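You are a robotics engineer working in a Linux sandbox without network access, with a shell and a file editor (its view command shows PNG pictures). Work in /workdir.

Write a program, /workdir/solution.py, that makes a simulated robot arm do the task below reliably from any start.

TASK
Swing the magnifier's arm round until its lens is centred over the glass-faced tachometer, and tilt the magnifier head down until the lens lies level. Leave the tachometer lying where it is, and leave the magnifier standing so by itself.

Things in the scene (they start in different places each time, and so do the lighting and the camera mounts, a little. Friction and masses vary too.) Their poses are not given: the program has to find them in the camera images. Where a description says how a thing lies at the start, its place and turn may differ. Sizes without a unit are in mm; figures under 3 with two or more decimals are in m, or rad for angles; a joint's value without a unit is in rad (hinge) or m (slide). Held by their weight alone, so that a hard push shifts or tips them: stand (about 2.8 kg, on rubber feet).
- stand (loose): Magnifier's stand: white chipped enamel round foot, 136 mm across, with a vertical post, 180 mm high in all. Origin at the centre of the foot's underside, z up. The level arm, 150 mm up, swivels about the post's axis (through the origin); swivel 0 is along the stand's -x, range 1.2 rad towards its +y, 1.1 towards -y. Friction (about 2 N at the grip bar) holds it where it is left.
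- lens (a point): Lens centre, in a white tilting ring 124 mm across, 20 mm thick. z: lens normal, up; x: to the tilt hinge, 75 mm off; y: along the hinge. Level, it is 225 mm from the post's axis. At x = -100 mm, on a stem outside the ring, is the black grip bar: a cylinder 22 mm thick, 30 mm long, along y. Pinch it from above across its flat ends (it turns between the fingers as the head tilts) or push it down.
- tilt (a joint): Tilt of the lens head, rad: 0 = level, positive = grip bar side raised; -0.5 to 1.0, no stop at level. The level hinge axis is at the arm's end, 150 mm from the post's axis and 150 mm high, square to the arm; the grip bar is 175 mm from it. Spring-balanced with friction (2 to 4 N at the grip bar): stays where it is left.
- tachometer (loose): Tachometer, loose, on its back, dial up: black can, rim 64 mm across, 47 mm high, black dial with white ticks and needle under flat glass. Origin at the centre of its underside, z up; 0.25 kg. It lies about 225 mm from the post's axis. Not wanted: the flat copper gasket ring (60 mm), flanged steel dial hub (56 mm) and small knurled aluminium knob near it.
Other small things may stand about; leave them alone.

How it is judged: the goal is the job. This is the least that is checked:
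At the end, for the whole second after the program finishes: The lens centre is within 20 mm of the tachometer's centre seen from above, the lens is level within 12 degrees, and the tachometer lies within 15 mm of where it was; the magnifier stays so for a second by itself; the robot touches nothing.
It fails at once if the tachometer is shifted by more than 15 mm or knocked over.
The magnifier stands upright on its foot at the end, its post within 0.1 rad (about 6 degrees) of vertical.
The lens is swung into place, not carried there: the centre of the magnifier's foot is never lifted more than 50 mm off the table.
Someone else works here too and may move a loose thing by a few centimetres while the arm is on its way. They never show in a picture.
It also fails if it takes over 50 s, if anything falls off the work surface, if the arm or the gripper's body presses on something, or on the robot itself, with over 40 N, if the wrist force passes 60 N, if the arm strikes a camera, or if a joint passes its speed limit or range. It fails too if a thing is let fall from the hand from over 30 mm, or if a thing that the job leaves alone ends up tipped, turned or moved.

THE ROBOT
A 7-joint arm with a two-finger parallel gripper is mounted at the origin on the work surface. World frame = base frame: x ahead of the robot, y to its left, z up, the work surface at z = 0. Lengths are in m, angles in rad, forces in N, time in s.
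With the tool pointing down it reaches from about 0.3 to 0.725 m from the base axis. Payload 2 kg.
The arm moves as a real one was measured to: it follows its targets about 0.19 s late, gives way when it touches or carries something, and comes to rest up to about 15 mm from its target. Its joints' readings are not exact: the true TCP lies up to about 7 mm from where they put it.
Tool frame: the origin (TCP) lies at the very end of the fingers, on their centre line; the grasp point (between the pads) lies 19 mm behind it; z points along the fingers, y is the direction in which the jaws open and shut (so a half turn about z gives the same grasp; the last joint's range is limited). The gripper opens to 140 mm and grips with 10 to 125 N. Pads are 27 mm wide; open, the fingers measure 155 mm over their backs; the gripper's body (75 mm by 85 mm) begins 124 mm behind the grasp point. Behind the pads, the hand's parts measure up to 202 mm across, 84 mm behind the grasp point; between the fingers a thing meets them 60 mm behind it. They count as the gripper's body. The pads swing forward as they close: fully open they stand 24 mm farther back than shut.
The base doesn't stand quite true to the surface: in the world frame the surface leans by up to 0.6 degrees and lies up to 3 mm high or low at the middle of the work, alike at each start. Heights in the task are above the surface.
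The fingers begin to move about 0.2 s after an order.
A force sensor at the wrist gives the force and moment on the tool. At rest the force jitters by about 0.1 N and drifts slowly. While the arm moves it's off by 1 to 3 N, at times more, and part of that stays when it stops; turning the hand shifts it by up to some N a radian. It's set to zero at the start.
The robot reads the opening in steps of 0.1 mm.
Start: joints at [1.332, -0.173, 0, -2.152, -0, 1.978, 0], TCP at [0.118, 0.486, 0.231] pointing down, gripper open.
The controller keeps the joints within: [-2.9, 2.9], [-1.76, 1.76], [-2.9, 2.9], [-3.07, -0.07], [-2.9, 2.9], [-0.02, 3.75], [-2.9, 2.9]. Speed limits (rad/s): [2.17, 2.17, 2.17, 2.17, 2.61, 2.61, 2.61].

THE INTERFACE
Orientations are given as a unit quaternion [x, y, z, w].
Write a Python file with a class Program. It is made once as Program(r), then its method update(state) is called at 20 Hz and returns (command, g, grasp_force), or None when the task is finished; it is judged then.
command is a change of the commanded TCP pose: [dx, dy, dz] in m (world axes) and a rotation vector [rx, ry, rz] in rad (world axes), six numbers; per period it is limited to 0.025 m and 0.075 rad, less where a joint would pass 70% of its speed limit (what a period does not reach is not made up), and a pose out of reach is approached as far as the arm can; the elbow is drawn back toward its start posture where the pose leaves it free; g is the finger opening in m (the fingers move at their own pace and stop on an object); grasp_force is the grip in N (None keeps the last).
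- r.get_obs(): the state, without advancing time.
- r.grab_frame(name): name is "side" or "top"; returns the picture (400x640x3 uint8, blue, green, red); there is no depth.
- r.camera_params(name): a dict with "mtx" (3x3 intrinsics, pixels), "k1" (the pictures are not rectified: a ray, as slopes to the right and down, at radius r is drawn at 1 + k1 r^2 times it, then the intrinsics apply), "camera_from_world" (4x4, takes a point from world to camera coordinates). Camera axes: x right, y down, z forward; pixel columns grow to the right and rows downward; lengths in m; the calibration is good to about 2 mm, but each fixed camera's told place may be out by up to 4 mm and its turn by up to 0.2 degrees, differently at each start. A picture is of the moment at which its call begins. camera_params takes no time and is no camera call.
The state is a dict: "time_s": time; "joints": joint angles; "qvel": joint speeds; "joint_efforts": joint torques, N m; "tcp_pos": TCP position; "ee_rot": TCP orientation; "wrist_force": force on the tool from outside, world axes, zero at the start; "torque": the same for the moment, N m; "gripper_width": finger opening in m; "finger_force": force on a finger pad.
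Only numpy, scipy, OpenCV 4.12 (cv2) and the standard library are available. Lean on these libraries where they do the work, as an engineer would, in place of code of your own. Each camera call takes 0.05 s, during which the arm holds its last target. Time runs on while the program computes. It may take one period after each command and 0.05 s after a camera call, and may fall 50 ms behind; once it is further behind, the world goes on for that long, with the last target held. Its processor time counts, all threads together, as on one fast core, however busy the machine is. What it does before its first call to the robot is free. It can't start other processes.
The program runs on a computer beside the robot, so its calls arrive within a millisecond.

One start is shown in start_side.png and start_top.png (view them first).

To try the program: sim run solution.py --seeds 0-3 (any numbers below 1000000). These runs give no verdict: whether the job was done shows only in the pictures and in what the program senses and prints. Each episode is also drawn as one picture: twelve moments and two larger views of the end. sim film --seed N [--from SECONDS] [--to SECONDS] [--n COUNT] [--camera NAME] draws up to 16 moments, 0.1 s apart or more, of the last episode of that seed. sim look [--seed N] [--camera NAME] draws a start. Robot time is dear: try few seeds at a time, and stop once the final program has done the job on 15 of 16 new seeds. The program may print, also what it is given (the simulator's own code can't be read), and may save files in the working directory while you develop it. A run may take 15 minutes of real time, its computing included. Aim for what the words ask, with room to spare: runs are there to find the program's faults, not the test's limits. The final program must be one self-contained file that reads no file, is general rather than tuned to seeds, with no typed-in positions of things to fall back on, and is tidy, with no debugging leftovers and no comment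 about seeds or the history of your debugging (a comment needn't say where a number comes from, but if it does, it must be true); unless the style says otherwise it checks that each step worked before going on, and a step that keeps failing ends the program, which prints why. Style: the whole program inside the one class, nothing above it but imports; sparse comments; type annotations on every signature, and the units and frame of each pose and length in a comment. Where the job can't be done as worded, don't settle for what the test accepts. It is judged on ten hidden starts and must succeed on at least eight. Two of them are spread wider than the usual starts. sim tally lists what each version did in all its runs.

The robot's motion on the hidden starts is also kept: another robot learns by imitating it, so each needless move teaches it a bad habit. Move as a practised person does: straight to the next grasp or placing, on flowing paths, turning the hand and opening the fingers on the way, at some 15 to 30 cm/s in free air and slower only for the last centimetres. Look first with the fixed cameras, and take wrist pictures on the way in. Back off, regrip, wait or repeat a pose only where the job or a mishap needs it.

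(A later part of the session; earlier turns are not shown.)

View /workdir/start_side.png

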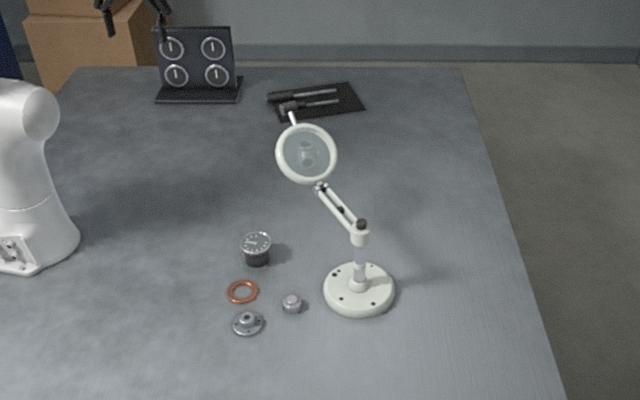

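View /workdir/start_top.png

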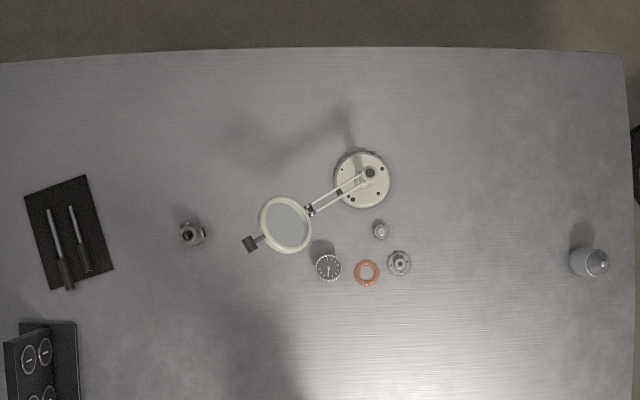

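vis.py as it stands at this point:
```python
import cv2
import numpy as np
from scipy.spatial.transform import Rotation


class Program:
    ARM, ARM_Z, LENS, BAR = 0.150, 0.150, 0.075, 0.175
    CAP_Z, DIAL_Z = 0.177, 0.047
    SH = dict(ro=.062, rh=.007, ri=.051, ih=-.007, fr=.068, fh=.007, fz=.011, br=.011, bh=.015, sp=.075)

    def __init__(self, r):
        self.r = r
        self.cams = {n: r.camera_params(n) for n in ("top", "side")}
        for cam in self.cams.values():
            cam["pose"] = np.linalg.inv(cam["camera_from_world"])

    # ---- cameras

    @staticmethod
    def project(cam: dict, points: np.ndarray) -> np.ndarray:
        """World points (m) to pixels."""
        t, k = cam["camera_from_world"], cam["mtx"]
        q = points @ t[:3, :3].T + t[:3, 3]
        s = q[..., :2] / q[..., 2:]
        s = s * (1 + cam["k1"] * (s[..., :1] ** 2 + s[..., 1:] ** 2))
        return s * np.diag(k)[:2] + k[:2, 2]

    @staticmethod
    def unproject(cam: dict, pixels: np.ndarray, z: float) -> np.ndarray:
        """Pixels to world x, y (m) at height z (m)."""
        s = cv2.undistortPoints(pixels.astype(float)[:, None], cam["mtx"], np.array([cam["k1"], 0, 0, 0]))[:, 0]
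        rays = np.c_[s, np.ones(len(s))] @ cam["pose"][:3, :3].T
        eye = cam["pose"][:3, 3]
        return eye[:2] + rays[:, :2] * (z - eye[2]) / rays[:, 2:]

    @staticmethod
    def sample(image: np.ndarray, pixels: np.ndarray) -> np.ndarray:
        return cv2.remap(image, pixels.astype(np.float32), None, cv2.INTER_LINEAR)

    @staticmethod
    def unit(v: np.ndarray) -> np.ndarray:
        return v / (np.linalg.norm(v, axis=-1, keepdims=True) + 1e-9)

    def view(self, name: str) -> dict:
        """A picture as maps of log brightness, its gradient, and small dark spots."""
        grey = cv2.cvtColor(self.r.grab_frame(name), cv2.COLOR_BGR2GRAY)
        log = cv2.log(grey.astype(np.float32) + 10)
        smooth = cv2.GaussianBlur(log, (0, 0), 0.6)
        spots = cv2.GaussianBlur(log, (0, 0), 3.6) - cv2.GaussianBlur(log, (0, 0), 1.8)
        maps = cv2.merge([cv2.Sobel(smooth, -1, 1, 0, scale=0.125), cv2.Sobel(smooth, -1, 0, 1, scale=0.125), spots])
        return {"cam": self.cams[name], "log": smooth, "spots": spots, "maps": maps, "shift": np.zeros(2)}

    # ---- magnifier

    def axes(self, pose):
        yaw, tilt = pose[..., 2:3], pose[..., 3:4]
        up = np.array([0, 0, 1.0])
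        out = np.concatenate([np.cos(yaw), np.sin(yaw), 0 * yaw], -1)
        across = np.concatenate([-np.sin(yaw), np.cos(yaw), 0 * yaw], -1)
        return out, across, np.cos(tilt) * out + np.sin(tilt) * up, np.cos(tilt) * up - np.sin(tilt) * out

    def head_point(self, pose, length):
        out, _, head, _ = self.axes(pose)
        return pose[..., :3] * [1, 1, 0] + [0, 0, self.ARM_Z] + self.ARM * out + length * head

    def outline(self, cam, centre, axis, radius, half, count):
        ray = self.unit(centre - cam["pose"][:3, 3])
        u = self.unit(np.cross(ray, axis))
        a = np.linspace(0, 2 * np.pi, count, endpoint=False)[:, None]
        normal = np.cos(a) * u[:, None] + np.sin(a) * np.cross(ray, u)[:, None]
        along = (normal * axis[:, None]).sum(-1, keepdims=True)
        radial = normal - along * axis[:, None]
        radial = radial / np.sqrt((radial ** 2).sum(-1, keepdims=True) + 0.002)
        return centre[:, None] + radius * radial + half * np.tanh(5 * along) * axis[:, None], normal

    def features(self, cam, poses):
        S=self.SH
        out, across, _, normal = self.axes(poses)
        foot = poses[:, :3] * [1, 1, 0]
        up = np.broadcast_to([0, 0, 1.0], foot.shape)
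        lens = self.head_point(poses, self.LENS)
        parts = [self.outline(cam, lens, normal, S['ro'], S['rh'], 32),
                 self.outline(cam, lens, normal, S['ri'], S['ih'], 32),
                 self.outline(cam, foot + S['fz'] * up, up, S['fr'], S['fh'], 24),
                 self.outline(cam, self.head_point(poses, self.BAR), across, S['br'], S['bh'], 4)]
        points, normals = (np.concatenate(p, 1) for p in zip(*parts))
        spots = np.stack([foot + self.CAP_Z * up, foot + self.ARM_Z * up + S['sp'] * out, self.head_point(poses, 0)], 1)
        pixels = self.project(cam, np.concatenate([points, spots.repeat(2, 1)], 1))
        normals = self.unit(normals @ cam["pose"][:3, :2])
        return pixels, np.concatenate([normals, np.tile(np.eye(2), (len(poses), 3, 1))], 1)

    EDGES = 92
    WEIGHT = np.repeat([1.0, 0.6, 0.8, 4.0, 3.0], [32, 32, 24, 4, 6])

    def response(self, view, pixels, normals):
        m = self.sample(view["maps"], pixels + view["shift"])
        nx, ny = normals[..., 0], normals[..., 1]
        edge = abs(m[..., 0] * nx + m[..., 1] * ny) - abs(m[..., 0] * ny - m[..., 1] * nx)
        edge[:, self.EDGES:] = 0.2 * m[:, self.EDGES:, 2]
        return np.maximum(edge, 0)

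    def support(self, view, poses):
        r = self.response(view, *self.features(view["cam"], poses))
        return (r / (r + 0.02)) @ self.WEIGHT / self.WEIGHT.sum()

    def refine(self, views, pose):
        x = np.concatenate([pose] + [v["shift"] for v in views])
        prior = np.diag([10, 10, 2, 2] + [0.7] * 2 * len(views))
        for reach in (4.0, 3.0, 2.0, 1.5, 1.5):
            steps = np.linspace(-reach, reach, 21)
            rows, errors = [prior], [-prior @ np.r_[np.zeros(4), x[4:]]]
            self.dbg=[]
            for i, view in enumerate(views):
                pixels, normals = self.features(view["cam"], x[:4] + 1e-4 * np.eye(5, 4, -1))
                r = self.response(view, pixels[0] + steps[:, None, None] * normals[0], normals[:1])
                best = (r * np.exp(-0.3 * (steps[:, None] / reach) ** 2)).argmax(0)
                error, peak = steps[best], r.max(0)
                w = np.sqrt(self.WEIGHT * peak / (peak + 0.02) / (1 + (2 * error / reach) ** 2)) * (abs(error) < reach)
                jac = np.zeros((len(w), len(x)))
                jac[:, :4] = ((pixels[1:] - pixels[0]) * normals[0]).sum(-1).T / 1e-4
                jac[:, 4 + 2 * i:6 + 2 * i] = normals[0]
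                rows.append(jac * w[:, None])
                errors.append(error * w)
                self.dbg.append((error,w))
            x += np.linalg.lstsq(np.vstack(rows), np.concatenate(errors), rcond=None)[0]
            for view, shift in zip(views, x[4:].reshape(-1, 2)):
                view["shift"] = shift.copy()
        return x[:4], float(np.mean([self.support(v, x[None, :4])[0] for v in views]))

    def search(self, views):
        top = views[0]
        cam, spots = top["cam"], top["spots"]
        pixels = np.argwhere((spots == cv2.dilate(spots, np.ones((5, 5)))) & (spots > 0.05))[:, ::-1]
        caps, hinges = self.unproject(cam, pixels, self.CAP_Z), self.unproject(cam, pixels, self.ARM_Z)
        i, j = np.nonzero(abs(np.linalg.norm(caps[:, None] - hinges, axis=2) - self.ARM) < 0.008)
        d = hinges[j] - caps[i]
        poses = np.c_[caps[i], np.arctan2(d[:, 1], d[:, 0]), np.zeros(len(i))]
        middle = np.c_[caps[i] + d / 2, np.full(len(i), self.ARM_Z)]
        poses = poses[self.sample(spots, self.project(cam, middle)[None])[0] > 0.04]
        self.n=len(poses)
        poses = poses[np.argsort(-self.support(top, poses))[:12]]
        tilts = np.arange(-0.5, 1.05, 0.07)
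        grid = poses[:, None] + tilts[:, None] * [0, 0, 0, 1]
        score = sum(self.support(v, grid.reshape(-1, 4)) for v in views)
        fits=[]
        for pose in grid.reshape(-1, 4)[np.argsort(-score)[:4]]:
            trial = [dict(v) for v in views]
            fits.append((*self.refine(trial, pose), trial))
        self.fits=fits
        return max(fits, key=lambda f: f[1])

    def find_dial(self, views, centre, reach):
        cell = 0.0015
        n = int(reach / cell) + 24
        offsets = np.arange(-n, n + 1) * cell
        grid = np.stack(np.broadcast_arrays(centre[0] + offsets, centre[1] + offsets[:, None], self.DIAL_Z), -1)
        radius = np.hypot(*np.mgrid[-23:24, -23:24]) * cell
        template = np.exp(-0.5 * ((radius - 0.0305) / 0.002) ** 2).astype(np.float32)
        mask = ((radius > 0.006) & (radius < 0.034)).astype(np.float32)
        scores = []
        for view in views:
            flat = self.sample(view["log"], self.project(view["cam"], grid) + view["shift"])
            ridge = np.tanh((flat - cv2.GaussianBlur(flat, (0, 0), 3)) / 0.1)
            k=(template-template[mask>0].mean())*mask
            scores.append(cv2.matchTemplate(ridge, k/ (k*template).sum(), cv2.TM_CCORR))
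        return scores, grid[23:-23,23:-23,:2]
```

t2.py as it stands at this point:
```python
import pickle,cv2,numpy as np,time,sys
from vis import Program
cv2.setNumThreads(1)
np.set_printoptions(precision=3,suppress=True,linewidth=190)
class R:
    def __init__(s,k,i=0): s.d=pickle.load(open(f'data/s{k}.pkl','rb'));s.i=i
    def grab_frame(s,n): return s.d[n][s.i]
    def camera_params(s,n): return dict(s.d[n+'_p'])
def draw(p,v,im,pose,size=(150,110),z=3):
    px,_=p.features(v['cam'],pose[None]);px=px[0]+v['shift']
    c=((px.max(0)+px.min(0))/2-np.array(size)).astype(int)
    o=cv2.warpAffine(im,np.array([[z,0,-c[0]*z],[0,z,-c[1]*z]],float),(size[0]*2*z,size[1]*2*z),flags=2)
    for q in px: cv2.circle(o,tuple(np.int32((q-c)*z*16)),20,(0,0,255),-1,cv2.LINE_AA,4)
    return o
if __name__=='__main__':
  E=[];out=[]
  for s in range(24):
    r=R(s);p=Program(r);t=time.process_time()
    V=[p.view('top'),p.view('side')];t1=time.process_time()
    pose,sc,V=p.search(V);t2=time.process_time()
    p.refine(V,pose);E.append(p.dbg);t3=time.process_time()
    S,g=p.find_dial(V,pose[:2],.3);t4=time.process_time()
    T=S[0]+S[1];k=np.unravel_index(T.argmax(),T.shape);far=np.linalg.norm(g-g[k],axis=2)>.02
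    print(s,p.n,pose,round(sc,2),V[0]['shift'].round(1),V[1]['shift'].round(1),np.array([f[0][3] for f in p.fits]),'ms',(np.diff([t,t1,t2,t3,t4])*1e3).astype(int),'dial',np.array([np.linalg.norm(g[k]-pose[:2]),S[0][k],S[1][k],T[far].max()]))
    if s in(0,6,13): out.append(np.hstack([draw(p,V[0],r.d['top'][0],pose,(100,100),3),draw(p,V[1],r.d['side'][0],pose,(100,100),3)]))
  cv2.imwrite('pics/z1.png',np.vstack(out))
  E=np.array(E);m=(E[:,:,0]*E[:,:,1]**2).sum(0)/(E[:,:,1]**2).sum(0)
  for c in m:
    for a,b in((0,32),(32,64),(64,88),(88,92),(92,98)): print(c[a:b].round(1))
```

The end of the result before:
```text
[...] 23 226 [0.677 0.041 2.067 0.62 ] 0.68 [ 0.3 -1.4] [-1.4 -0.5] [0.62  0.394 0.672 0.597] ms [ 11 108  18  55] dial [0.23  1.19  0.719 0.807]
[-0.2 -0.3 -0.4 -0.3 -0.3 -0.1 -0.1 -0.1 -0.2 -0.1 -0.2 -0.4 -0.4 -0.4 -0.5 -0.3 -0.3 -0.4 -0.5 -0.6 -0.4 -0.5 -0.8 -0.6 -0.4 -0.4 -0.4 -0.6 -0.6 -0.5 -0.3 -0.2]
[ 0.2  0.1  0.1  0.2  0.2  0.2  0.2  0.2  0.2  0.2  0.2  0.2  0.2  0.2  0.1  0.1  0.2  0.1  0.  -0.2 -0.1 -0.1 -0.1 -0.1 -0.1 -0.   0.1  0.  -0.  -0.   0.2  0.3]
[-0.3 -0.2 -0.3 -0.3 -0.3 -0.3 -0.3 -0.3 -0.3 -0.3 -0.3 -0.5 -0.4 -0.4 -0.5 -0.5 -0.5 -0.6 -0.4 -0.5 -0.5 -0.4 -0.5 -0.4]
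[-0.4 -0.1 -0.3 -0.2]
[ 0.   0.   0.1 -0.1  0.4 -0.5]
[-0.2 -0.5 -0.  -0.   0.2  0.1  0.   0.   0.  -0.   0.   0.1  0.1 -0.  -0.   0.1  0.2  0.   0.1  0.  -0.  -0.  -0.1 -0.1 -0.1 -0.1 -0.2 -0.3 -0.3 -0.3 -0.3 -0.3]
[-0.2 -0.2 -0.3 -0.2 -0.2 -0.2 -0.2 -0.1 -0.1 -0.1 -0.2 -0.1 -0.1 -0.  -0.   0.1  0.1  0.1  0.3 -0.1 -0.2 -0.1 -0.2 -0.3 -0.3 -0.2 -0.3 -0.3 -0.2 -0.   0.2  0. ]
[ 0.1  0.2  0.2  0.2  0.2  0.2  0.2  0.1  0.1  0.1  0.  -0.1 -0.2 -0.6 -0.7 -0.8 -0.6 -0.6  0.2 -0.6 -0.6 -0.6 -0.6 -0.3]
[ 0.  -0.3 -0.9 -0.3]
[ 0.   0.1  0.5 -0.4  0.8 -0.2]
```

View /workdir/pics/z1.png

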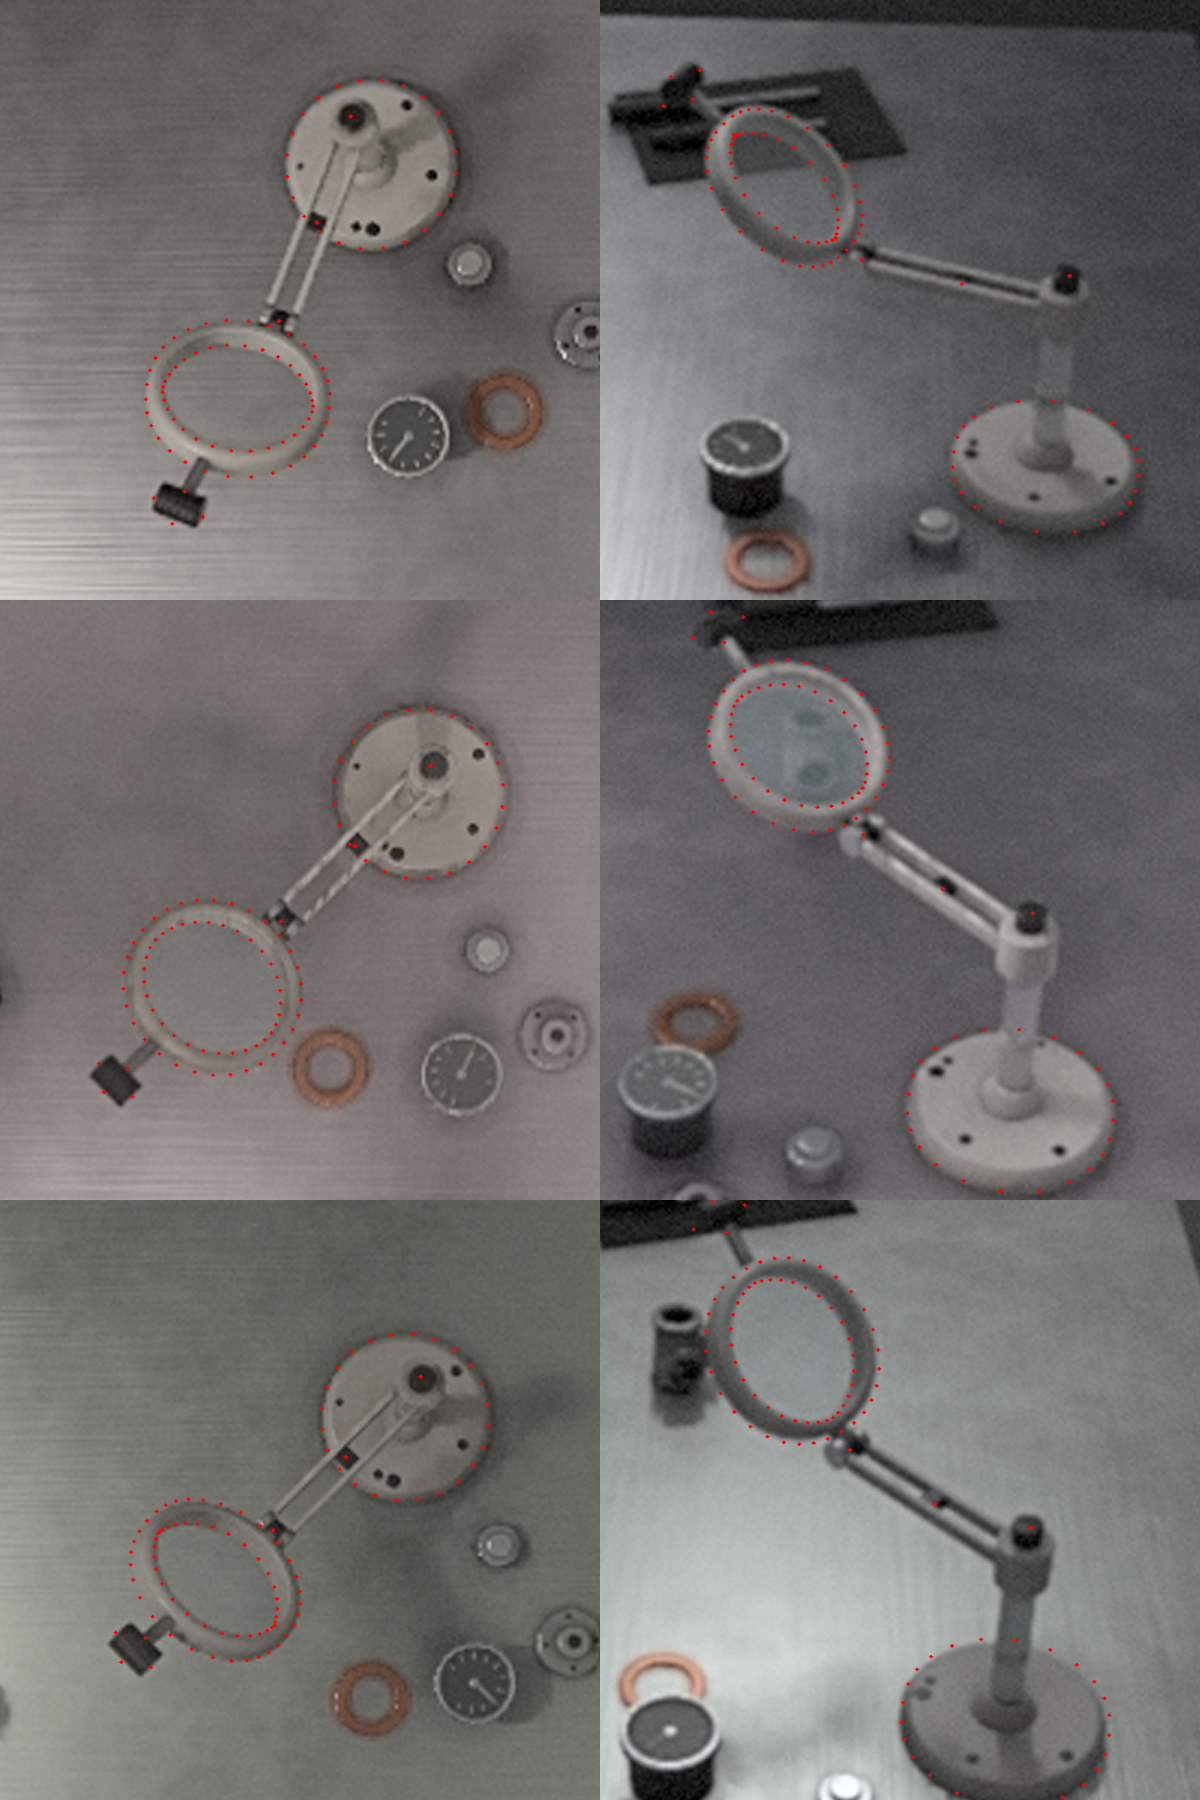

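```bash
cd /workdir; cat > solution.py <<'E'
from collections.abc import Callable, Generator

import cv2
import numpy as np
from scipy.interpolate import BPoly
from scipy.spatial.transform import Rotation


class Program:
    """Pinches the magnifier's grip bar, then swings and tilts the lens to lie level over the tachometer.

    Lengths are in m, angles in rad, forces in N and times in s, in the world frame unless noted.
    A magnifier pose is [post x, post y, heading of its arm about z, tilt of its head].
    A hand pose is [TCP x, y, z, heading of the tool's x about z], with the tool pointing down.
    """

    ARM, ARM_Z, CAP_Z = 0.150, 0.150, 0.177  # m: post to hinge; heights of the arm and of the post's cap
    LENS, BAR = 0.075, 0.175  # m from the hinge, along the head
    BAR_LENGTH, DIAL_Z = 0.030, 0.047  # m
    PAD, HOVER, OPEN = 0.019, 0.050, 0.080  # m: TCP below the grasp point; clearance; finger opening
    GRIP = 15.0  # N, light so that the bar can turn between the pads
    PERIOD, LAG = 0.05, 0.19  # s
    SPEED, TURN_RATE = 0.30, 1.35  # peak m/s and rad/s
    TRIES = 3

    # Model features, in order: ring outside, ring inside, foot, grip bar, then x and y of three black spots.
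    COUNTS = (32, 32, 24, 4, 6)
    WEIGHTS = np.repeat([1.0, 0.6, 0.8, 4.0, 3.0], COUNTS)
    STAND_WEIGHTS = np.repeat([0.0, 0.0, 1.0, 0.0, 3.0], COUNTS)
    MIN_SUPPORT, MIN_DIAL = 0.42, 0.9

    Steps = Generator[tuple, None, bool]

    def __init__(self, r: object) -> None:
        cv2.setNumThreads(1)
        self.r = r
        self.cams = {name: dict(r.camera_params(name)) for name in ("top", "side")}
        for cam in self.cams.values():
            cam["pose"] = np.linalg.inv(cam["camera_from_world"])
            cam["shift"] = np.zeros(2)  # px, fitted calibration error
        self.state = r.get_obs()
        self.pose = None  # magnifier pose
        self.dial = None  # tachometer x, y (m, world)
        tool_x = Rotation.from_quat(self.state["ee_rot"]).apply([1, 0, 0])
        self.hand = np.r_[self.state["tcp_pos"], np.arctan2(tool_x[1], tool_x[0])]  # wanted hand pose
        self.rate = np.zeros(4)  # its rate (m/s, rad/s)
        self.trail = [np.r_[self.state["time_s"], self.hand]]  # recent times and wanted hand poses
        self.opening = self.OPEN
        self.steps = self.job()

    def update(self, state: dict) -> tuple | None:
        self.state = state
        return next(self.steps, None)

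    # The job

    def job(self) -> Steps:
        if not any(self.look() for _ in range(self.TRIES)):
            print("Stopped: cannot find the magnifier and the tachometer.")
            return False
        for _ in range(self.TRIES):
            if (yield from self.reach()) and (yield from self.pinch()):
                yield from self.aim()
            yield from self.withdraw()
            if not any(self.look() for _ in range(self.TRIES)):
                print("Stopped: lost sight of the magnifier or the tachometer.")
                return False
            miss = np.linalg.norm(self.head_point(self.pose, self.LENS)[:2] - self.dial)
            if miss < 0.015 and abs(self.pose[3]) < 0.12:
                print(f"Done: lens {miss * 1e3:.0f} mm off centre, {np.degrees(self.pose[3]):.1f} degrees off level.")
                return True
        print(f"Stopped: the lens is still {miss * 1e3:.0f} mm off centre, tilted {self.pose[3]:.2f} rad.")
        return False

    def goal(self) -> np.ndarray:
        """The magnifier pose with the lens level over the tachometer."""
        dx, dy = self.dial - self.pose[:2]
        return np.r_[self.pose[:2], self.pose[2] + self.wrap(np.arctan2(dy, dx) - self.pose[2]), 0.0]

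    def hand_at(self, pose: np.ndarray, turn: float) -> np.ndarray:
        """The hand pose that holds the grip bar; turn (rad) is the hand's heading less the magnifier arm's."""
        return np.r_[self.head_point(pose, self.BAR) - [0, 0, self.PAD], pose[2] + turn]

    def choose_turn(self) -> float:
        """The nearest half turn of the hand (rad) that keeps the last joint in range for the whole swing."""
        def cost(turn: float) -> float:
            ends = np.array([self.hand_at(pose, turn) for pose in (self.pose, self.goal())])
            base = np.arctan2(ends[:, 1], ends[:, 0]) - np.arctan2(self.hand[1], self.hand[0])
            wrist = self.state["joints"][6] + base - (ends[:, 3] - self.hand[3])
            return abs(ends[0, 3] - self.hand[3]) + 100 * max(0.0, abs(wrist).max() - 2.55)
        return min(np.pi * np.arange(-3, 4), key=cost)

    def reach(self) -> Steps:
        """Arcs over the grip bar and down round it, looking again on the way in case it was moved."""
        turn = self.choose_turn()
        for _ in range(2 * self.TRIES):
            grasp = self.hand_at(self.pose, turn)
            over = grasp + [0, 0, self.HOVER, 0]
            time = self.duration(self.hand, over)
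            path = self.spline([0, time, time + 0.9], [(self.hand, self.rate), (over, [0, 0, -0.09, 0]), (grasp, 0)])
            moved = False
            for start, stop in ((0, time - 0.7), (time - 0.7, time), (time, time + 0.9)):
                if stop <= 0:
                    continue
                if not (yield from self.follow(path, max(start, 0), stop, guard=start == time)):
                    print("Touched something on the way down.")
                    return False
                seen = self.look()
                moved = not seen or np.linalg.norm((self.hand_at(self.pose, turn) - grasp)[:3]) > 0.007
                if moved:
                    break
            if not moved:
                return True
            if stop > time:
                yield from self.withdraw()
        print("The grip bar keeps moving or cannot be seen.")
        return False

    def pinch(self) -> Steps:
        self.opening = 0.0
        for _ in range(40):
            width = self.state["gripper_width"]
            yield self.command(self.hand, hold=width < self.BAR_LENGTH + 0.02)
            if width < self.OPEN - 0.01 and abs(width - self.state["gripper_width"]) < 0.0005:
                break
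        held = abs(self.state["gripper_width"] - self.BAR_LENGTH) < 0.005
        if not held:
            print(f"Missed the grip bar: the fingers stopped at {self.state['gripper_width'] * 1e3:.0f} mm.")
        return held

    def aim(self) -> Steps:
        """Swings and tilts the held head, then checks by eye and trims."""
        for _ in range(self.TRIES):
            if not (yield from self.swing(self.goal())) or not self.look():
                return False
            error = self.goal() - self.pose
            if abs(error[2]) < 0.035 and abs(error[3]) < 0.08:
                return True
        return False

    def swing(self, goal: np.ndarray) -> Steps:
        """Leads the bar to the magnifier pose goal, giving way along the head, where the hinges cannot."""
        offset = self.hand - self.hand_at(self.pose, 0)
        change = goal - self.pose
        arc = np.hypot((self.ARM + self.BAR) * change[2], self.BAR * change[3])
        time = 0.6 + 1.5 * arc / self.SPEED
        path = self.spline([0, time], [(self.pose, 0), (goal, 0)])
        give, t, began = 0.0, 0.0, self.now()
        while t < time + 0.3:
            t = self.now() - began + self.PERIOD
            self.pose = path(min(t, time))
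            along = self.axes(path(np.clip(t - self.LAG, 0, time)))[2]
            force = self.state["wrist_force"] - self.bias
            pull = force @ along
            give += 0.0002 * (pull - np.clip(pull, -1.5, 1.5))
            if np.linalg.norm(force) > 15 or self.state["gripper_width"] < self.BAR_LENGTH - 0.008:
                print("The head jammed or slipped from the fingers.")
                return False
            hand = self.hand_at(self.pose, 0) + offset + np.r_[give * self.axes(self.pose)[2], 0]
            yield self.command(hand, free=along)
        return True

    def withdraw(self) -> Steps:
        """Opens the fingers and lifts them clear of the bar."""
        self.opening = self.OPEN
        for _ in range(30):
            if self.state["gripper_width"] > self.BAR_LENGTH + 0.008:
                break
            yield self.command(self.hand, hold=True)
        path = self.spline([0, 0.8], [(self.hand, 0), (self.hand + [0, 0, self.HOVER + 0.02, 0], 0)])
        return (yield from self.follow(path, 0, 0.8 + self.LAG))

    # Motion

    def now(self) -> float:
        return self.r.get_obs()["time_s"]

    @staticmethod
    def wrap(angle: float) -> float:
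        return (angle + np.pi) % (2 * np.pi) - np.pi

    @staticmethod
    def spline(times: list, knots: list) -> BPoly:
        """A smooth path through (pose, rate) knots at the given times (s)."""
        return BPoly.from_derivatives(times, [[pose, np.zeros(4) + rate, np.zeros(4)] for pose, rate in knots])

    def duration(self, start: np.ndarray, end: np.ndarray) -> float:
        """Time (s) for a smooth move between two hand poses."""
        change = end - start
        return max(0.7, 1.875 * np.linalg.norm(change[:3]) / self.SPEED, 1.875 * abs(change[3]) / self.TURN_RATE)

    def follow(self, path: BPoly, start: float, stop: float, guard: bool = False) -> Steps:
        """Follows a path of hand poses between two of its times (s); if guarded, a touch ends it."""
        self.bias = self.state["wrist_force"]
        for t in np.linspace(start, stop, max(1, round((stop - start) / self.PERIOD)) + 1)[1:].clip(0, path.x[-1]):
            self.rate = path(t, 1)
            yield self.command(path(t))
            if guard and np.linalg.norm(self.state["wrist_force"] - self.bias) > 5:
                self.rate = np.zeros(4)
                return False
        self.bias = self.state["wrist_force"]
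        return True

    def command(self, hand: np.ndarray, free: np.ndarray | None = None, hold: bool = False) -> tuple:
        """A step to the hand pose, plus part of the arm's tracking error, except along the world direction free."""
        trail = np.array(self.trail)
        due = np.array([np.interp(self.state["time_s"] - self.LAG, trail[:, 0], column) for column in trail.T[1:]])
        error = due[:3] - self.state["tcp_pos"]
        if free is not None:
            error -= free * (error @ free)
        turn = Rotation.from_euler("xz", [np.pi, due[3]]) * Rotation.from_quat(self.state["ee_rot"]).inv()
        step = hand - self.hand
        command = np.r_[step[:3], 0, 0, step[3]] + (0.0 if hold else 0.1) * np.r_[error, turn.as_rotvec()]
        now = self.now()
        self.trail = self.trail[-20:] + [np.r_[now, self.hand], np.r_[now + 0.001, hand]]
        self.hand = hand
        return command, self.opening, self.GRIP

    # Cameras

    @staticmethod
    def unit(v: np.ndarray) -> np.ndarray:
        return v / (np.linalg.norm(v, axis=-1, keepdims=True) + 1e-9)

    @staticmethod
    def sample(image: np.ndarray, pixels: np.ndarray) -> np.ndarray:
        return cv2.remap(image, pixels.astype(np.float32), None, cv2.INTER_LINEAR)

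    @staticmethod
    def project(view: dict, points: np.ndarray) -> np.ndarray:
        """World points (m) to pixels."""
        t, k = view["camera_from_world"], view["mtx"]
        q = points @ t[:3, :3].T + t[:3, 3]
        s = q[..., :2] / q[..., 2:]
        s = s * (1 + view["k1"] * (s[..., :1] ** 2 + s[..., 1:] ** 2))
        return s * np.diag(k)[:2] + k[:2, 2] + view["shift"]

    @staticmethod
    def unproject(view: dict, pixels: np.ndarray, z: float) -> np.ndarray:
        """Pixels to world x, y (m) at height z (m)."""
        slopes = cv2.undistortPoints((pixels - view["shift"])[:, None], view["mtx"], np.r_[view["k1"], 0, 0, 0])[:, 0]
        rays = np.c_[slopes, np.ones(len(slopes))] @ view["pose"][:3, :3].T
        eye = view["pose"][:3, 3]
        return eye[:2] + rays[:, :2] * (z - eye[2]) / rays[:, 2:]

    def view(self, name: str) -> dict:
        """A camera with a fresh picture, as maps of log brightness, its gradient and small dark spots."""
        log = cv2.log(cv2.cvtColor(self.r.grab_frame(name), cv2.COLOR_BGR2GRAY).astype(np.float32) + 10)
        smooth = cv2.GaussianBlur(log, (0, 0), 0.6)
        spots = cv2.GaussianBlur(log, (0, 0), 3.6) - cv2.GaussianBlur(log, (0, 0), 1.8)
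        maps = cv2.merge([cv2.Sobel(smooth, -1, 1, 0, scale=0.125), cv2.Sobel(smooth, -1, 0, 1, scale=0.125), spots])
        return dict(self.cams[name], log=smooth, spots=spots, maps=maps)

    def look(self) -> bool:
        """Updates the magnifier's pose and the tachometer's place from both cameras."""
        views = [self.view(name) for name in self.cams]
        support = 0.0
        if self.pose is not None:
            support, pose, fitted = self.refine(views, self.pose)
        if support < self.MIN_SUPPORT + 0.1:
            support, pose, fitted = self.search(views)
        if support < self.MIN_SUPPORT:
            return False
        self.pose = pose if self.pose is None else pose - [0, 0, pose[2] - self.pose[2] - self.wrap(pose[2] - self.pose[2]), 0]
        for cam, view in zip(self.cams.values(), fitted):
            cam["shift"] = view["shift"]
        score, dial = self.find_dial(fitted, *((pose[:2], 0.3) if self.dial is None else (self.dial, 0.08)))
        if score < self.MIN_DIAL:
            return False
        self.dial = dial
        return True

    # The magnifier's model

    @staticmethod
    def axes(pose: np.ndarray) -> tuple:
        """World directions of the arm, the hinge, the head and the lens normal."""
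        heading, tilt = pose[..., 2:3], pose[..., 3:4]
        up = np.array([0, 0, 1.0])
        arm = np.concatenate([np.cos(heading), np.sin(heading), 0 * heading], -1)
        hinge = np.concatenate([-np.sin(heading), np.cos(heading), 0 * heading], -1)
        return arm, hinge, np.cos(tilt) * arm + np.sin(tilt) * up, np.cos(tilt) * up - np.sin(tilt) * arm

    def head_point(self, pose: np.ndarray, length: float) -> np.ndarray:
        """The world point (m) that lies length (m) from the hinge along the head."""
        arm, _, head, _ = self.axes(pose)
        return pose[..., :3] * [1, 1, 0] + [0, 0, self.ARM_Z] + self.ARM * arm + length * head

    def outline(self, view: dict, centre: np.ndarray, axis: np.ndarray, radius: float, half: float,
                count: int) -> tuple:
        """World points (m) and normals on the outlines of cylinders; a negative half length (m) gives a bore's."""
        ray = self.unit(centre - view["pose"][:3, 3])
        side = self.unit(np.cross(ray, axis))
        angle = np.linspace(0, 2 * np.pi, count, endpoint=False)[:, None]
        normal = np.cos(angle) * side[:, None] + np.sin(angle) * np.cross(ray, side)[:, None]
        along = (normal * axis[:, None]).sum(-1, keepdims=True)
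        radial = normal - along * axis[:, None]
        radial /= np.sqrt((radial ** 2).sum(-1, keepdims=True) + 0.002)
        return centre[:, None] + radius * radial + half * np.tanh(5 * along) * axis[:, None], normal

    def features(self, view: dict, poses: np.ndarray) -> tuple:
        """Pixels and picture normals of the model's features, for each magnifier pose."""
        arm, hinge, _, normal = self.axes(poses)
        foot = poses[:, :3] * [1, 1, 0]
        up = np.broadcast_to([0, 0, 1.0], foot.shape)
        lens = self.head_point(poses, self.LENS)
        cylinders = [(lens, normal, 0.0615, 0.007), (lens, normal, 0.051, -0.007),
                     (foot + 0.011 * up, up, 0.0675, 0.007),
                     (self.head_point(poses, self.BAR), hinge, 0.0105, 0.0145)]
        parts = [self.outline(view, *cylinder, count) for cylinder, count in zip(cylinders, self.COUNTS)]
        points, normals = (np.concatenate(part, 1) for part in zip(*parts))
        spots = np.stack([foot + self.CAP_Z * up, foot + self.ARM_Z * up + self.ARM / 2 * arm,
                          self.head_point(poses, 0)], 1)
        pixels = self.project(view, np.concatenate([points, spots.repeat(2, 1)], 1))
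        normals = self.unit(normals @ view["pose"][:3, :2])
        return pixels, np.concatenate([normals, np.tile(np.eye(2), (len(poses), 3, 1))], 1)

    def response(self, view: dict, pixels: np.ndarray, normals: np.ndarray) -> np.ndarray:
        """How clearly (0 to 1) the picture shows each feature at the given pixels."""
        gx, gy, spots = cv2.split(self.sample(view["maps"], pixels))
        nx, ny = normals[..., 0], normals[..., 1]
        strength = abs(gx * nx + gy * ny) - abs(gx * ny - gy * nx)
        strength[:, -self.COUNTS[-1]:] = 0.2 * spots[:, -self.COUNTS[-1]:]
        strength = np.maximum(strength, 0)
        return strength / (strength + 0.02)

    def support(self, views: list, poses: np.ndarray, weights: np.ndarray) -> np.ndarray:
        return np.mean([self.response(v, *self.features(v, poses)) for v in views], 0) @ weights / weights.sum()

    def refine(self, views: list, pose: np.ndarray) -> tuple:
        """Fits the magnifier pose and each camera's pixel shift to nearby edges; returns support, pose and views."""
        x = np.concatenate([pose] + [view["shift"] for view in views])
        prior = np.diag([10, 10, 2, 2] + [0.7] * 2 * len(views))
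        for reach in (4.0, 3.0, 2.0, 1.5, 1.5):  # px
            steps = np.linspace(-reach, reach, 21)
            rows, errors = [prior], [-prior @ np.r_[np.zeros(4), x[4:]]]
            for i, view in enumerate(views):
                pixels, normals = self.features(view, x[:4] + 1e-4 * np.eye(5, 4, -1))
                found = self.response(view, pixels[0] + steps[:, None, None] * normals[0], normals[:1])
                error = steps[(found / (1 - found) * np.exp(-0.3 * (steps[:, None] / reach) ** 2)).argmax(0)]
                weight = np.sqrt(self.WEIGHTS * found.max(0) / (1 + (2 * error / reach) ** 2)) * (abs(error) < reach)
                jacobian = np.zeros((len(weight), len(x)))
                jacobian[:, :4] = ((pixels[1:] - pixels[0]) * normals[0]).sum(-1).T / 1e-4
                jacobian[:, 4 + 2 * i:6 + 2 * i] = normals[0]
                rows.append(jacobian * weight[:, None])
                errors.append(error * weight)
            x = x + np.linalg.lstsq(np.vstack(rows), np.concatenate(errors), rcond=None)[0]
            views = [dict(view, shift=shift) for view, shift in zip(views, x[4:].reshape(-1, 2))]
        return self.support(views, x[None, :4], self.WEIGHTS)[0], x[:4], views

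    def search(self, views: list) -> tuple:
        """Tries rows of dark spots in the top view as post cap, spacer and hinge; returns as refine does."""
        top = views[0]
        spots = top["spots"]
        pixels = np.argwhere((spots == cv2.dilate(spots, np.ones((5, 5)))) & (spots > 0.04))[:, ::-1]
        if len(pixels) < 3:
            return 0.0, None, views
        caps, hinges = self.unproject(top, pixels, self.CAP_Z), self.unproject(top, pixels, self.ARM_Z)
        if self.pose is not None:
            caps = caps[np.linalg.norm(caps - self.pose[:2], axis=1) < 0.1]
        i, j = np.nonzero(abs(np.linalg.norm(caps[:, None] - hinges, axis=2) - self.ARM) < 0.01)
        if not len(i):
            return 0.0, None, views
        arms = hinges[j] - caps[i]
        middles = np.c_[caps[i] + arms / 2, np.full(len(i), self.ARM_Z)]
        poses = np.c_[caps[i], np.arctan2(arms[:, 1], arms[:, 0]), np.zeros(len(i))]
        darkness = self.sample(spots, self.project(top, middles)[:, None])[:, 0]
        poses = poses[np.argsort(-darkness)[:400 if self.pose is None else 30]]
        poses = poses[np.argsort(-self.support(views, poses, self.STAND_WEIGHTS))[:10 if self.pose is None else 2]]
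        trials = np.array([[0, 0, turn, tilt] for turn in (-0.02, 0, 0.02) for tilt in np.arange(-0.5, 1.05, 0.06)])
        poses = (poses[:, None] + trials).reshape(-1, 4)
        best = poses[np.argsort(-self.support(views, poses, self.WEIGHTS))[:6 if self.pose is None else 2]]
        return max((self.refine(views, pose) for pose in best), key=lambda fit: fit[0])

    # The tachometer

    def find_dial(self, views: list, centre: np.ndarray, reach: float) -> tuple:
        """Score and world x, y (m) of a bright rim round a dark dial, at the dial's height in both views."""
        cell, half = 0.0015, 23  # m per cell; template cells
        offsets = np.arange(-int(reach / cell) - half, int(reach / cell) + half + 1) * cell
        grid = np.stack(np.broadcast_arrays(centre[0] + offsets, centre[1] + offsets[:, None], self.DIAL_Z), -1)
        radius = np.hypot(*np.mgrid[-half:half + 1, -half:half + 1]) * cell
        rim = np.exp(-0.5 * ((radius - 0.0305) / 0.002) ** 2)
        face = (radius > 0.006) & (radius < 0.034)
        template = (rim - rim[face].mean()) * face
        template = (template / (template * rim).sum()).astype(np.float32)
        scores = []
        for view in views:
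            flat = self.sample(view["log"], self.project(view, grid))
            ridges = np.tanh((flat - cv2.GaussianBlur(flat, (0, 0), 3)) / 0.1)
            scores.append(cv2.GaussianBlur(cv2.matchTemplate(ridges, template, cv2.TM_CCORR), (0, 0), 0.7))
        total = np.mean(scores, 0) + np.min(scores, 0)
        _, score, _, (column, row) = cv2.minMaxLoc(total)
        return score, grid[row + half, column + half, :2]
E
cat > wrap.txt <<'E'


import pickle as _pk
_Base = Program
class _R:
    def __init__(s, r): s.r=r; s.frames=[]
    def get_obs(s): return s.r.get_obs()
    def camera_params(s,n): return s.r.camera_params(n)
    def grab_frame(s,n):
        f=s.r.grab_frame(n); s.frames.append((n,f)); return f
class Program(_Base):
    def __init__(s, r):
        s.log=[]; s.looks=[]; super().__init__(_R(r))
    def refine(s,*a):
        o=super().refine(*a); s.sup.append(round(float(o[0]),2)); return o
    def find_dial(s,*a):
        o=super().find_dial(*a); s.ds=o[0]; return o
    def look(s,*a,**k):
        s.sup=[]; s.ds=0; t=s.now(); prev=s.pose; ok=super().look(*a,**k)
        s.looks.append((t,prev,s.pose,s.dial))
        if s.pose is not None and s.dial is not None:
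            print(f"{t:.2f}-{s.now():.2f} {ok} pose {np.round(s.pose,3)} dial {np.round(s.dial,3)} R {np.linalg.norm(s.dial-s.pose[:2]):.3f} sup {s.sup} ds {s.ds:.2f}")
        return ok
    def update(s, st):
        o=super().update(st)
        s.log.append((st,s.hand.copy(),o,None if s.pose is None else s.pose.copy()))
        if o is None:
            name=f"{abs(hash(s.r.frames[0][1][::50,::50].sum().item()))}"
            _pk.dump(dict(log=s.log,looks=s.looks,frames=s.r.frames,cams={n:s.r.camera_params(n) for n in('top','side')}),open(f'/workdir/data/r_{name}.pkl','wb')); print('LOG',name)
        return o
E
cat > run.sh <<'E'
cat solution.py wrap.txt > dev.py; sim run dev.py --seeds $1 | tee last.log
python3 - <<'P'
import re,os
for b in re.split(r'(?=^seed \d+)',open('last.log').read(),flags=re.M):
    s=re.match(r'seed (\d+)',b);h=re.search(r'LOG (\d+)',b)
    if s and h: os.rename(f'data/r_{h[1]}.pkl',f'data/run{s[1]}.pkl')
P
E
cat > t3.py <<'E'
import pickle,numpy as np,time
from solution import Program
np.set_printoptions(precision=3,suppress=True,linewidth=190)
class R:
    def __init__(s,k,i=0): s.d=pickle.load(open(f'data/s{k}.pkl','rb'));s.i=i
    def grab_frame(s,n): return s.d[n][s.i]
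    def get_obs(s): return s.d['obs']
    def camera_params(s,n): return dict(s.d[n+'_p'])
if __name__=='__main__':
 for s in range(24):
  B=[]
  for i in range(3):
    p=Program(R(s,i));t=time.process_time();ok=p.look();t=time.process_time()-t
    B.append(p.head_point(p.pose,.175))
  V=[p.view(n) for n in p.cams]
  sup=p.refine(V,p.pose)[0]
  rng=np.random.default_rng(s);false=[]
  for k in range(30):
    a=rng.uniform(0,6.3);d=rng.uniform(.012,.05);f=p.refine(V,p.pose+[d*np.cos(a),d*np.sin(a),rng.normal()*.05,0])
    if np.linalg.norm(p.head_point(f[1],.175)-B[-1])>.005: false.append(f[0])
  t2=time.process_time();f=p.search(V);t2=time.process_time()-t2
  print(s,ok,p.pose,'spread',np.ptp(B,axis=0)*1e3,np.array([t,t2,sup,f[0],max(false),p.find_dial(V,p.dial,.08)[0],np.linalg.norm(p.dial-p.pose[:2])]),round(p.choose_turn()/np.pi))
E
python3 t3.py
```

```text
0 True [0.793 0.106 2.78  0.654] spread [0.876 0.737 2.105] [0.322 0.065 0.684 0.673 0.403 2.337 0.22 ] -1
1 True [ 0.778 -0.099  2.359  0.79 ] spread [0.177 0.199 0.34 ] [0.294 0.065 0.656 0.657 0.389 1.073 0.227] -1
2 True [ 0.656 -0.194  1.756  0.761] spread [0.444 0.181 0.129] [0.366 0.067 0.744 0.74  0.545 2.149 0.227] -1
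3 True [ 0.659 -0.029  2.159  0.524] spread [0.399 0.33  3.183] [0.334 0.057 0.669 0.668 0.495 1.891 0.23 ] -1
4 True [ 0.752 -0.027  2.24   0.527] spread [0.149 3.325 6.175] [0.263 0.056 0.748 0.747 0.537 1.883 0.22 ] -1
5 True [ 0.682 -0.013  2.223  0.757] spread [0.15  0.259 0.425] [0.266 0.062 0.676 0.677 0.57  2.048 0.229] -1
6 True [ 0.708 -0.072  2.375  0.518] spread [0.588 1.742 2.898] [0.259 0.04  0.63  0.635 0.387 1.728 0.223] -1
7 True [ 0.703 -0.152  1.859  0.679] spread [0.363 0.636 2.07 ] [0.219 0.042 0.683 0.672 0.432 2.188 0.224] -1
8 True [ 0.7   -0.031  2.312  0.585] spread [0.168 0.755 1.529] [0.252 0.038 0.698 0.703 0.59  2.121 0.223] -1
9 True [ 0.71  -0.213  1.81   0.795] spread [0.173 0.142 0.676] [0.269 0.064 0.683 0.687 0.474 1.941 0.233] 0
10 True [ 0.769 -0.127  2.091  0.584] spread [0.17  0.256 1.022] [0.362 0.056 0.721 0.722 0.394 1.997 0.228] -1
11 True [0.73  0.07  2.541 0.626] spread [0.043 0.477 0.69 ] [0.272 0.061 0.707 0.718 0.619 1.583 0.222] -1
12 True [ 0.762 -0.049  2.206  0.765] spread [0.368 0.923 0.353] [0.296 0.053 0.759 0.771 0.685 2.108 0.228] -1
13 True [ 0.777 -0.087  2.352  0.781] spread [0.735 0.409 0.818] [0.365 0.058 0.687 0.69  0.606 2.303 0.221] -1
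14 True [ 0.7   -0.126  2.441  0.635] spread [0.274 0.131 0.576] [0.329 0.06  0.68  0.686 0.54  1.932 0.227] -1
15 True [0.732 0.054 1.949 0.538] spread [1.002 5.477 8.779] [0.223 0.04  0.693 0.703 0.587 1.425 0.226] -1
16 True [0.766 0.008 2.299 0.621] spread [1.262 1.767 4.945] [0.318 0.057 0.747 0.746 0.574 1.749 0.228] -1
17 True [ 0.764 -0.168  1.998  0.616] spread [0.39  0.354 1.116] [0.349 0.058 0.752 0.75  0.562 2.13  0.23 ] 0
18 True [ 0.696 -0.049  2.126  0.733] spread [0.281 0.499 0.583] [0.359 0.053 0.731 0.73  0.511 1.452 0.221] -1
19 True [0.76  0.046 2.337 0.721] spread [0.408 0.584 0.613] [0.347 0.039 0.719 0.72  0.36  1.509 0.223] 0
20 True [ 0.75  -0.111  2.25   0.635] spread [0.133 0.395 0.334] [0.361 0.049 0.723 0.719 0.397 1.665 0.224] -1
21 True [ 0.799 -0.094  2.239  0.578] spread [0.424 1.437 1.507] [0.25  0.046 0.584 0.58  0.461 1.062 0.219] -1
22 True [0.763 0.015 2.51  0.478] spread [0.832 0.535 1.287] [0.338 0.048 0.568 0.563 0.459 1.592 0.222] -1
23 True [0.677 0.04  2.058 0.586] spread [0.763 2.746 3.896] [0.348 0.056 0.69  0.684 0.528 1.554 0.229] 0
```

```bash
cd /workdir; python3 - <<'E'
s=open('solution.py').read()
s=s.replace('''    def outline(self, view: dict, centre: np.ndarray, axis: np.ndarray, radius: float, half: float,
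                count: int) -> tuple:''','''    def outline(self, view: dict, hinge: np.ndarray, count: int, centre: np.ndarray, axis: np.ndarray,
                radius: float, half: float) -> tuple:''')
s=s.replace("np.cross(ray, axis))","np.cross(ray, hinge))").replace("self.outline(view, *cylinder, count)","self.outline(view, hinge, count, *cylinder)")
s=s.replace('''        support = 0.0
        if self.pose is not None:
            support, pose, fitted = self.refine(views, self.pose)
        if support < self.MIN_SUPPORT + 0.1:
            support, pose, fitted = self.search(views)
        if support < self.MIN_SUPPORT:
            return False
        self.pose = pose if self.pose is None else pose - [0, 0, pose[2] - self.pose[2] - self.wrap(pose[2] - self.pose[2]), 0]
''','''        starts = self.search(views) + ([] if self.pose is None else [self.pose])
        fits = [self.refine(views, start) for start in starts]
        support, pose, fitted = max(fits, key=lambda fit: fit[0], default=(0, None, None))
        if support < self.MIN_SUPPORT:
            return False
        if self.pose is not None:
            pose[2] = self.pose[2] + self.wrap(pose[2] - self.pose[2])
        self.pose = pose
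''')
s=s.replace('''    def search(self, views: list) -> tuple:
        """Tries rows of dark spots in the top view as post cap, spacer and hinge; returns as refine does."""''','''    def search(self, views: list) -> list:
        """Likely magnifier poses, from rows of dark spots in the top view taken as post cap, spacer and hinge."""''')
s=s.replace("return 0.0, None, views","return []")
s=s.replace('''        best = poses[np.argsort(-self.support(views, poses, self.WEIGHTS))[:6 if self.pose is None else 2]]
        return max((self.refine(views, pose) for pose in best), key=lambda fit: fit[0])''','''        return list(poses[np.argsort(-self.support(views, poses, self.WEIGHTS))[:6 if self.pose is None else 2]])''')
s=s.replace("cv2.GaussianBlur(cv2.matchTemplate(ridges, template, cv2.TM_CCORR), (0, 0), 0.7))","cv2.dilate(cv2.matchTemplate(ridges, template, cv2.TM_CCORR), np.ones((3, 3))))")
s=s.replace("total = np.mean(scores, 0) + np.min(scores, 0)","total = cv2.GaussianBlur(np.mean(scores, 0) + np.min(scores, 0), (0, 0), 0.7)\n        self.total=total")
open('solution.py','w').write(s)
t=open('t3.py').read()
t=t.replace("f=p.search(V);","p.look();").replace("sup,f[0],max(false),p.find_dial(V,p.dial,.08)[0],","sup,max(false),p.find_dial(V,p.pose[:2],.35)[0],second(p.total),")
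t=t.replace("if __name__","def second(T):\n    import cv2\n    T=T.copy();cv2.circle(T,cv2.minMaxLoc(T)[3],10,0,-1);return T.max()\nif __name__")
open('t3.py','w').write(t)
E
python3 t3.py; sed -i '/self.total=total/d' solution.py
```

```text
0 True [0.792 0.107 2.783 0.684] spread [1.522 0.697 2.137] [0.282 0.084 0.688 0.467 2.652 0.753 0.22 ] -1
1 True [ 0.779 -0.101  2.358  0.79 ] spread [1.433 2.099 3.349] [0.213 0.105 0.654 0.396 1.767 0.659 0.227] -1
2 True [ 0.655 -0.194  1.756  0.76 ] spread [0.4   0.155 0.211] [0.275 0.091 0.74  0.556 2.469 0.705 0.227] -1
3 True [ 0.659 -0.029  2.157  0.52 ] spread [0.805 0.901 2.831] [0.28  0.065 0.677 0.49  2.133 0.699 0.229] -1
4 True [ 0.752 -0.027  2.24   0.523] spread [0.263 0.622 0.892] [0.259 0.095 0.752 0.579 2.093 0.521 0.22 ] -1
5 True [ 0.682 -0.013  2.223  0.758] spread [0.293 0.602 0.369] [0.252 0.096 0.687 0.583 2.358 0.841 0.229] -1
6 True [ 0.707 -0.072  2.376  0.535] spread [1.79  2.579 6.81 ] [0.253 0.113 0.628 0.632 1.943 0.54  0.224] -1
7 True [ 0.703 -0.151  1.86   0.679] spread [0.493 0.234 1.914] [0.311 0.112 0.691 0.435 2.438 0.582 0.224] -1
8 True [ 0.7   -0.031  2.311  0.577] spread [0.272 0.083 0.785] [0.294 0.098 0.699 0.374 2.448 0.628 0.223] -1
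9 True [ 0.708 -0.212  1.806  0.796] spread [0.057 0.544 1.005] [0.33  0.096 0.696 0.487 2.393 0.638 0.232] 0
10 True [ 0.769 -0.127  2.091  0.582] spread [0.26  0.269 0.586] [0.338 0.099 0.714 0.409 2.296 0.536 0.228] -1
11 True [0.73  0.069 2.541 0.622] spread [0.118 0.454 0.404] [0.243 0.063 0.715 0.627 1.753 0.479 0.222] -1
12 True [ 0.762 -0.049  2.207  0.769] spread [0.465 0.959 0.235] [0.255 0.067 0.756 0.696 2.519 0.577 0.229] -1
13 True [ 0.777 -0.088  2.352  0.784] spread [0.53  0.831 0.918] [0.251 0.084 0.688 0.625 2.595 0.865 0.22 ] -1
14 True [ 0.699 -0.127  2.439  0.635] spread [0.199 0.307 0.979] [0.27  0.073 0.677 0.555 2.246 0.532 0.227] -1
15 True [0.732 0.054 1.952 0.574] spread [0.912 2.116 3.657] [0.256 0.078 0.699 0.614 1.722 0.564 0.226] -1
16 True [0.766 0.008 2.298 0.62 ] spread [1.3   1.682 4.845] [0.289 0.081 0.738 0.57  2.06  0.59  0.228] -1
17 True [ 0.764 -0.168  1.999  0.626] spread [0.334 0.317 0.924] [0.407 0.101 0.756 0.558 2.447 0.616 0.23 ] 0
18 True [ 0.696 -0.049  2.125  0.746] spread [0.268 0.314 0.348] [0.349 0.099 0.733 0.526 1.659 0.57  0.22 ] -1
19 True [0.76  0.046 2.336 0.721] spread [0.275 0.327 0.667] [0.335 0.09  0.709 0.347 2.001 0.575 0.224] 0
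20 True [ 0.75  -0.111  2.251  0.632] spread [0.042 0.632 0.807] [0.348 0.09  0.71  0.387 1.937 0.613 0.225] -1
21 True [ 0.798 -0.094  2.235  0.586] spread [0.434 0.802 2.09 ] [0.878 0.073 0.582 0.474 1.472 0.584 0.218] -1
22 True [0.763 0.014 2.502 0.468] spread [1.959 2.488 2.128] [0.224 0.06  0.553 0.487 1.807 0.486 0.222] -1
23 True [0.676 0.04  2.058 0.596] spread [1.181 4.808 8.102] [0.225 0.068 0.673 0.651 2.088 0.562 0.229] 0
```

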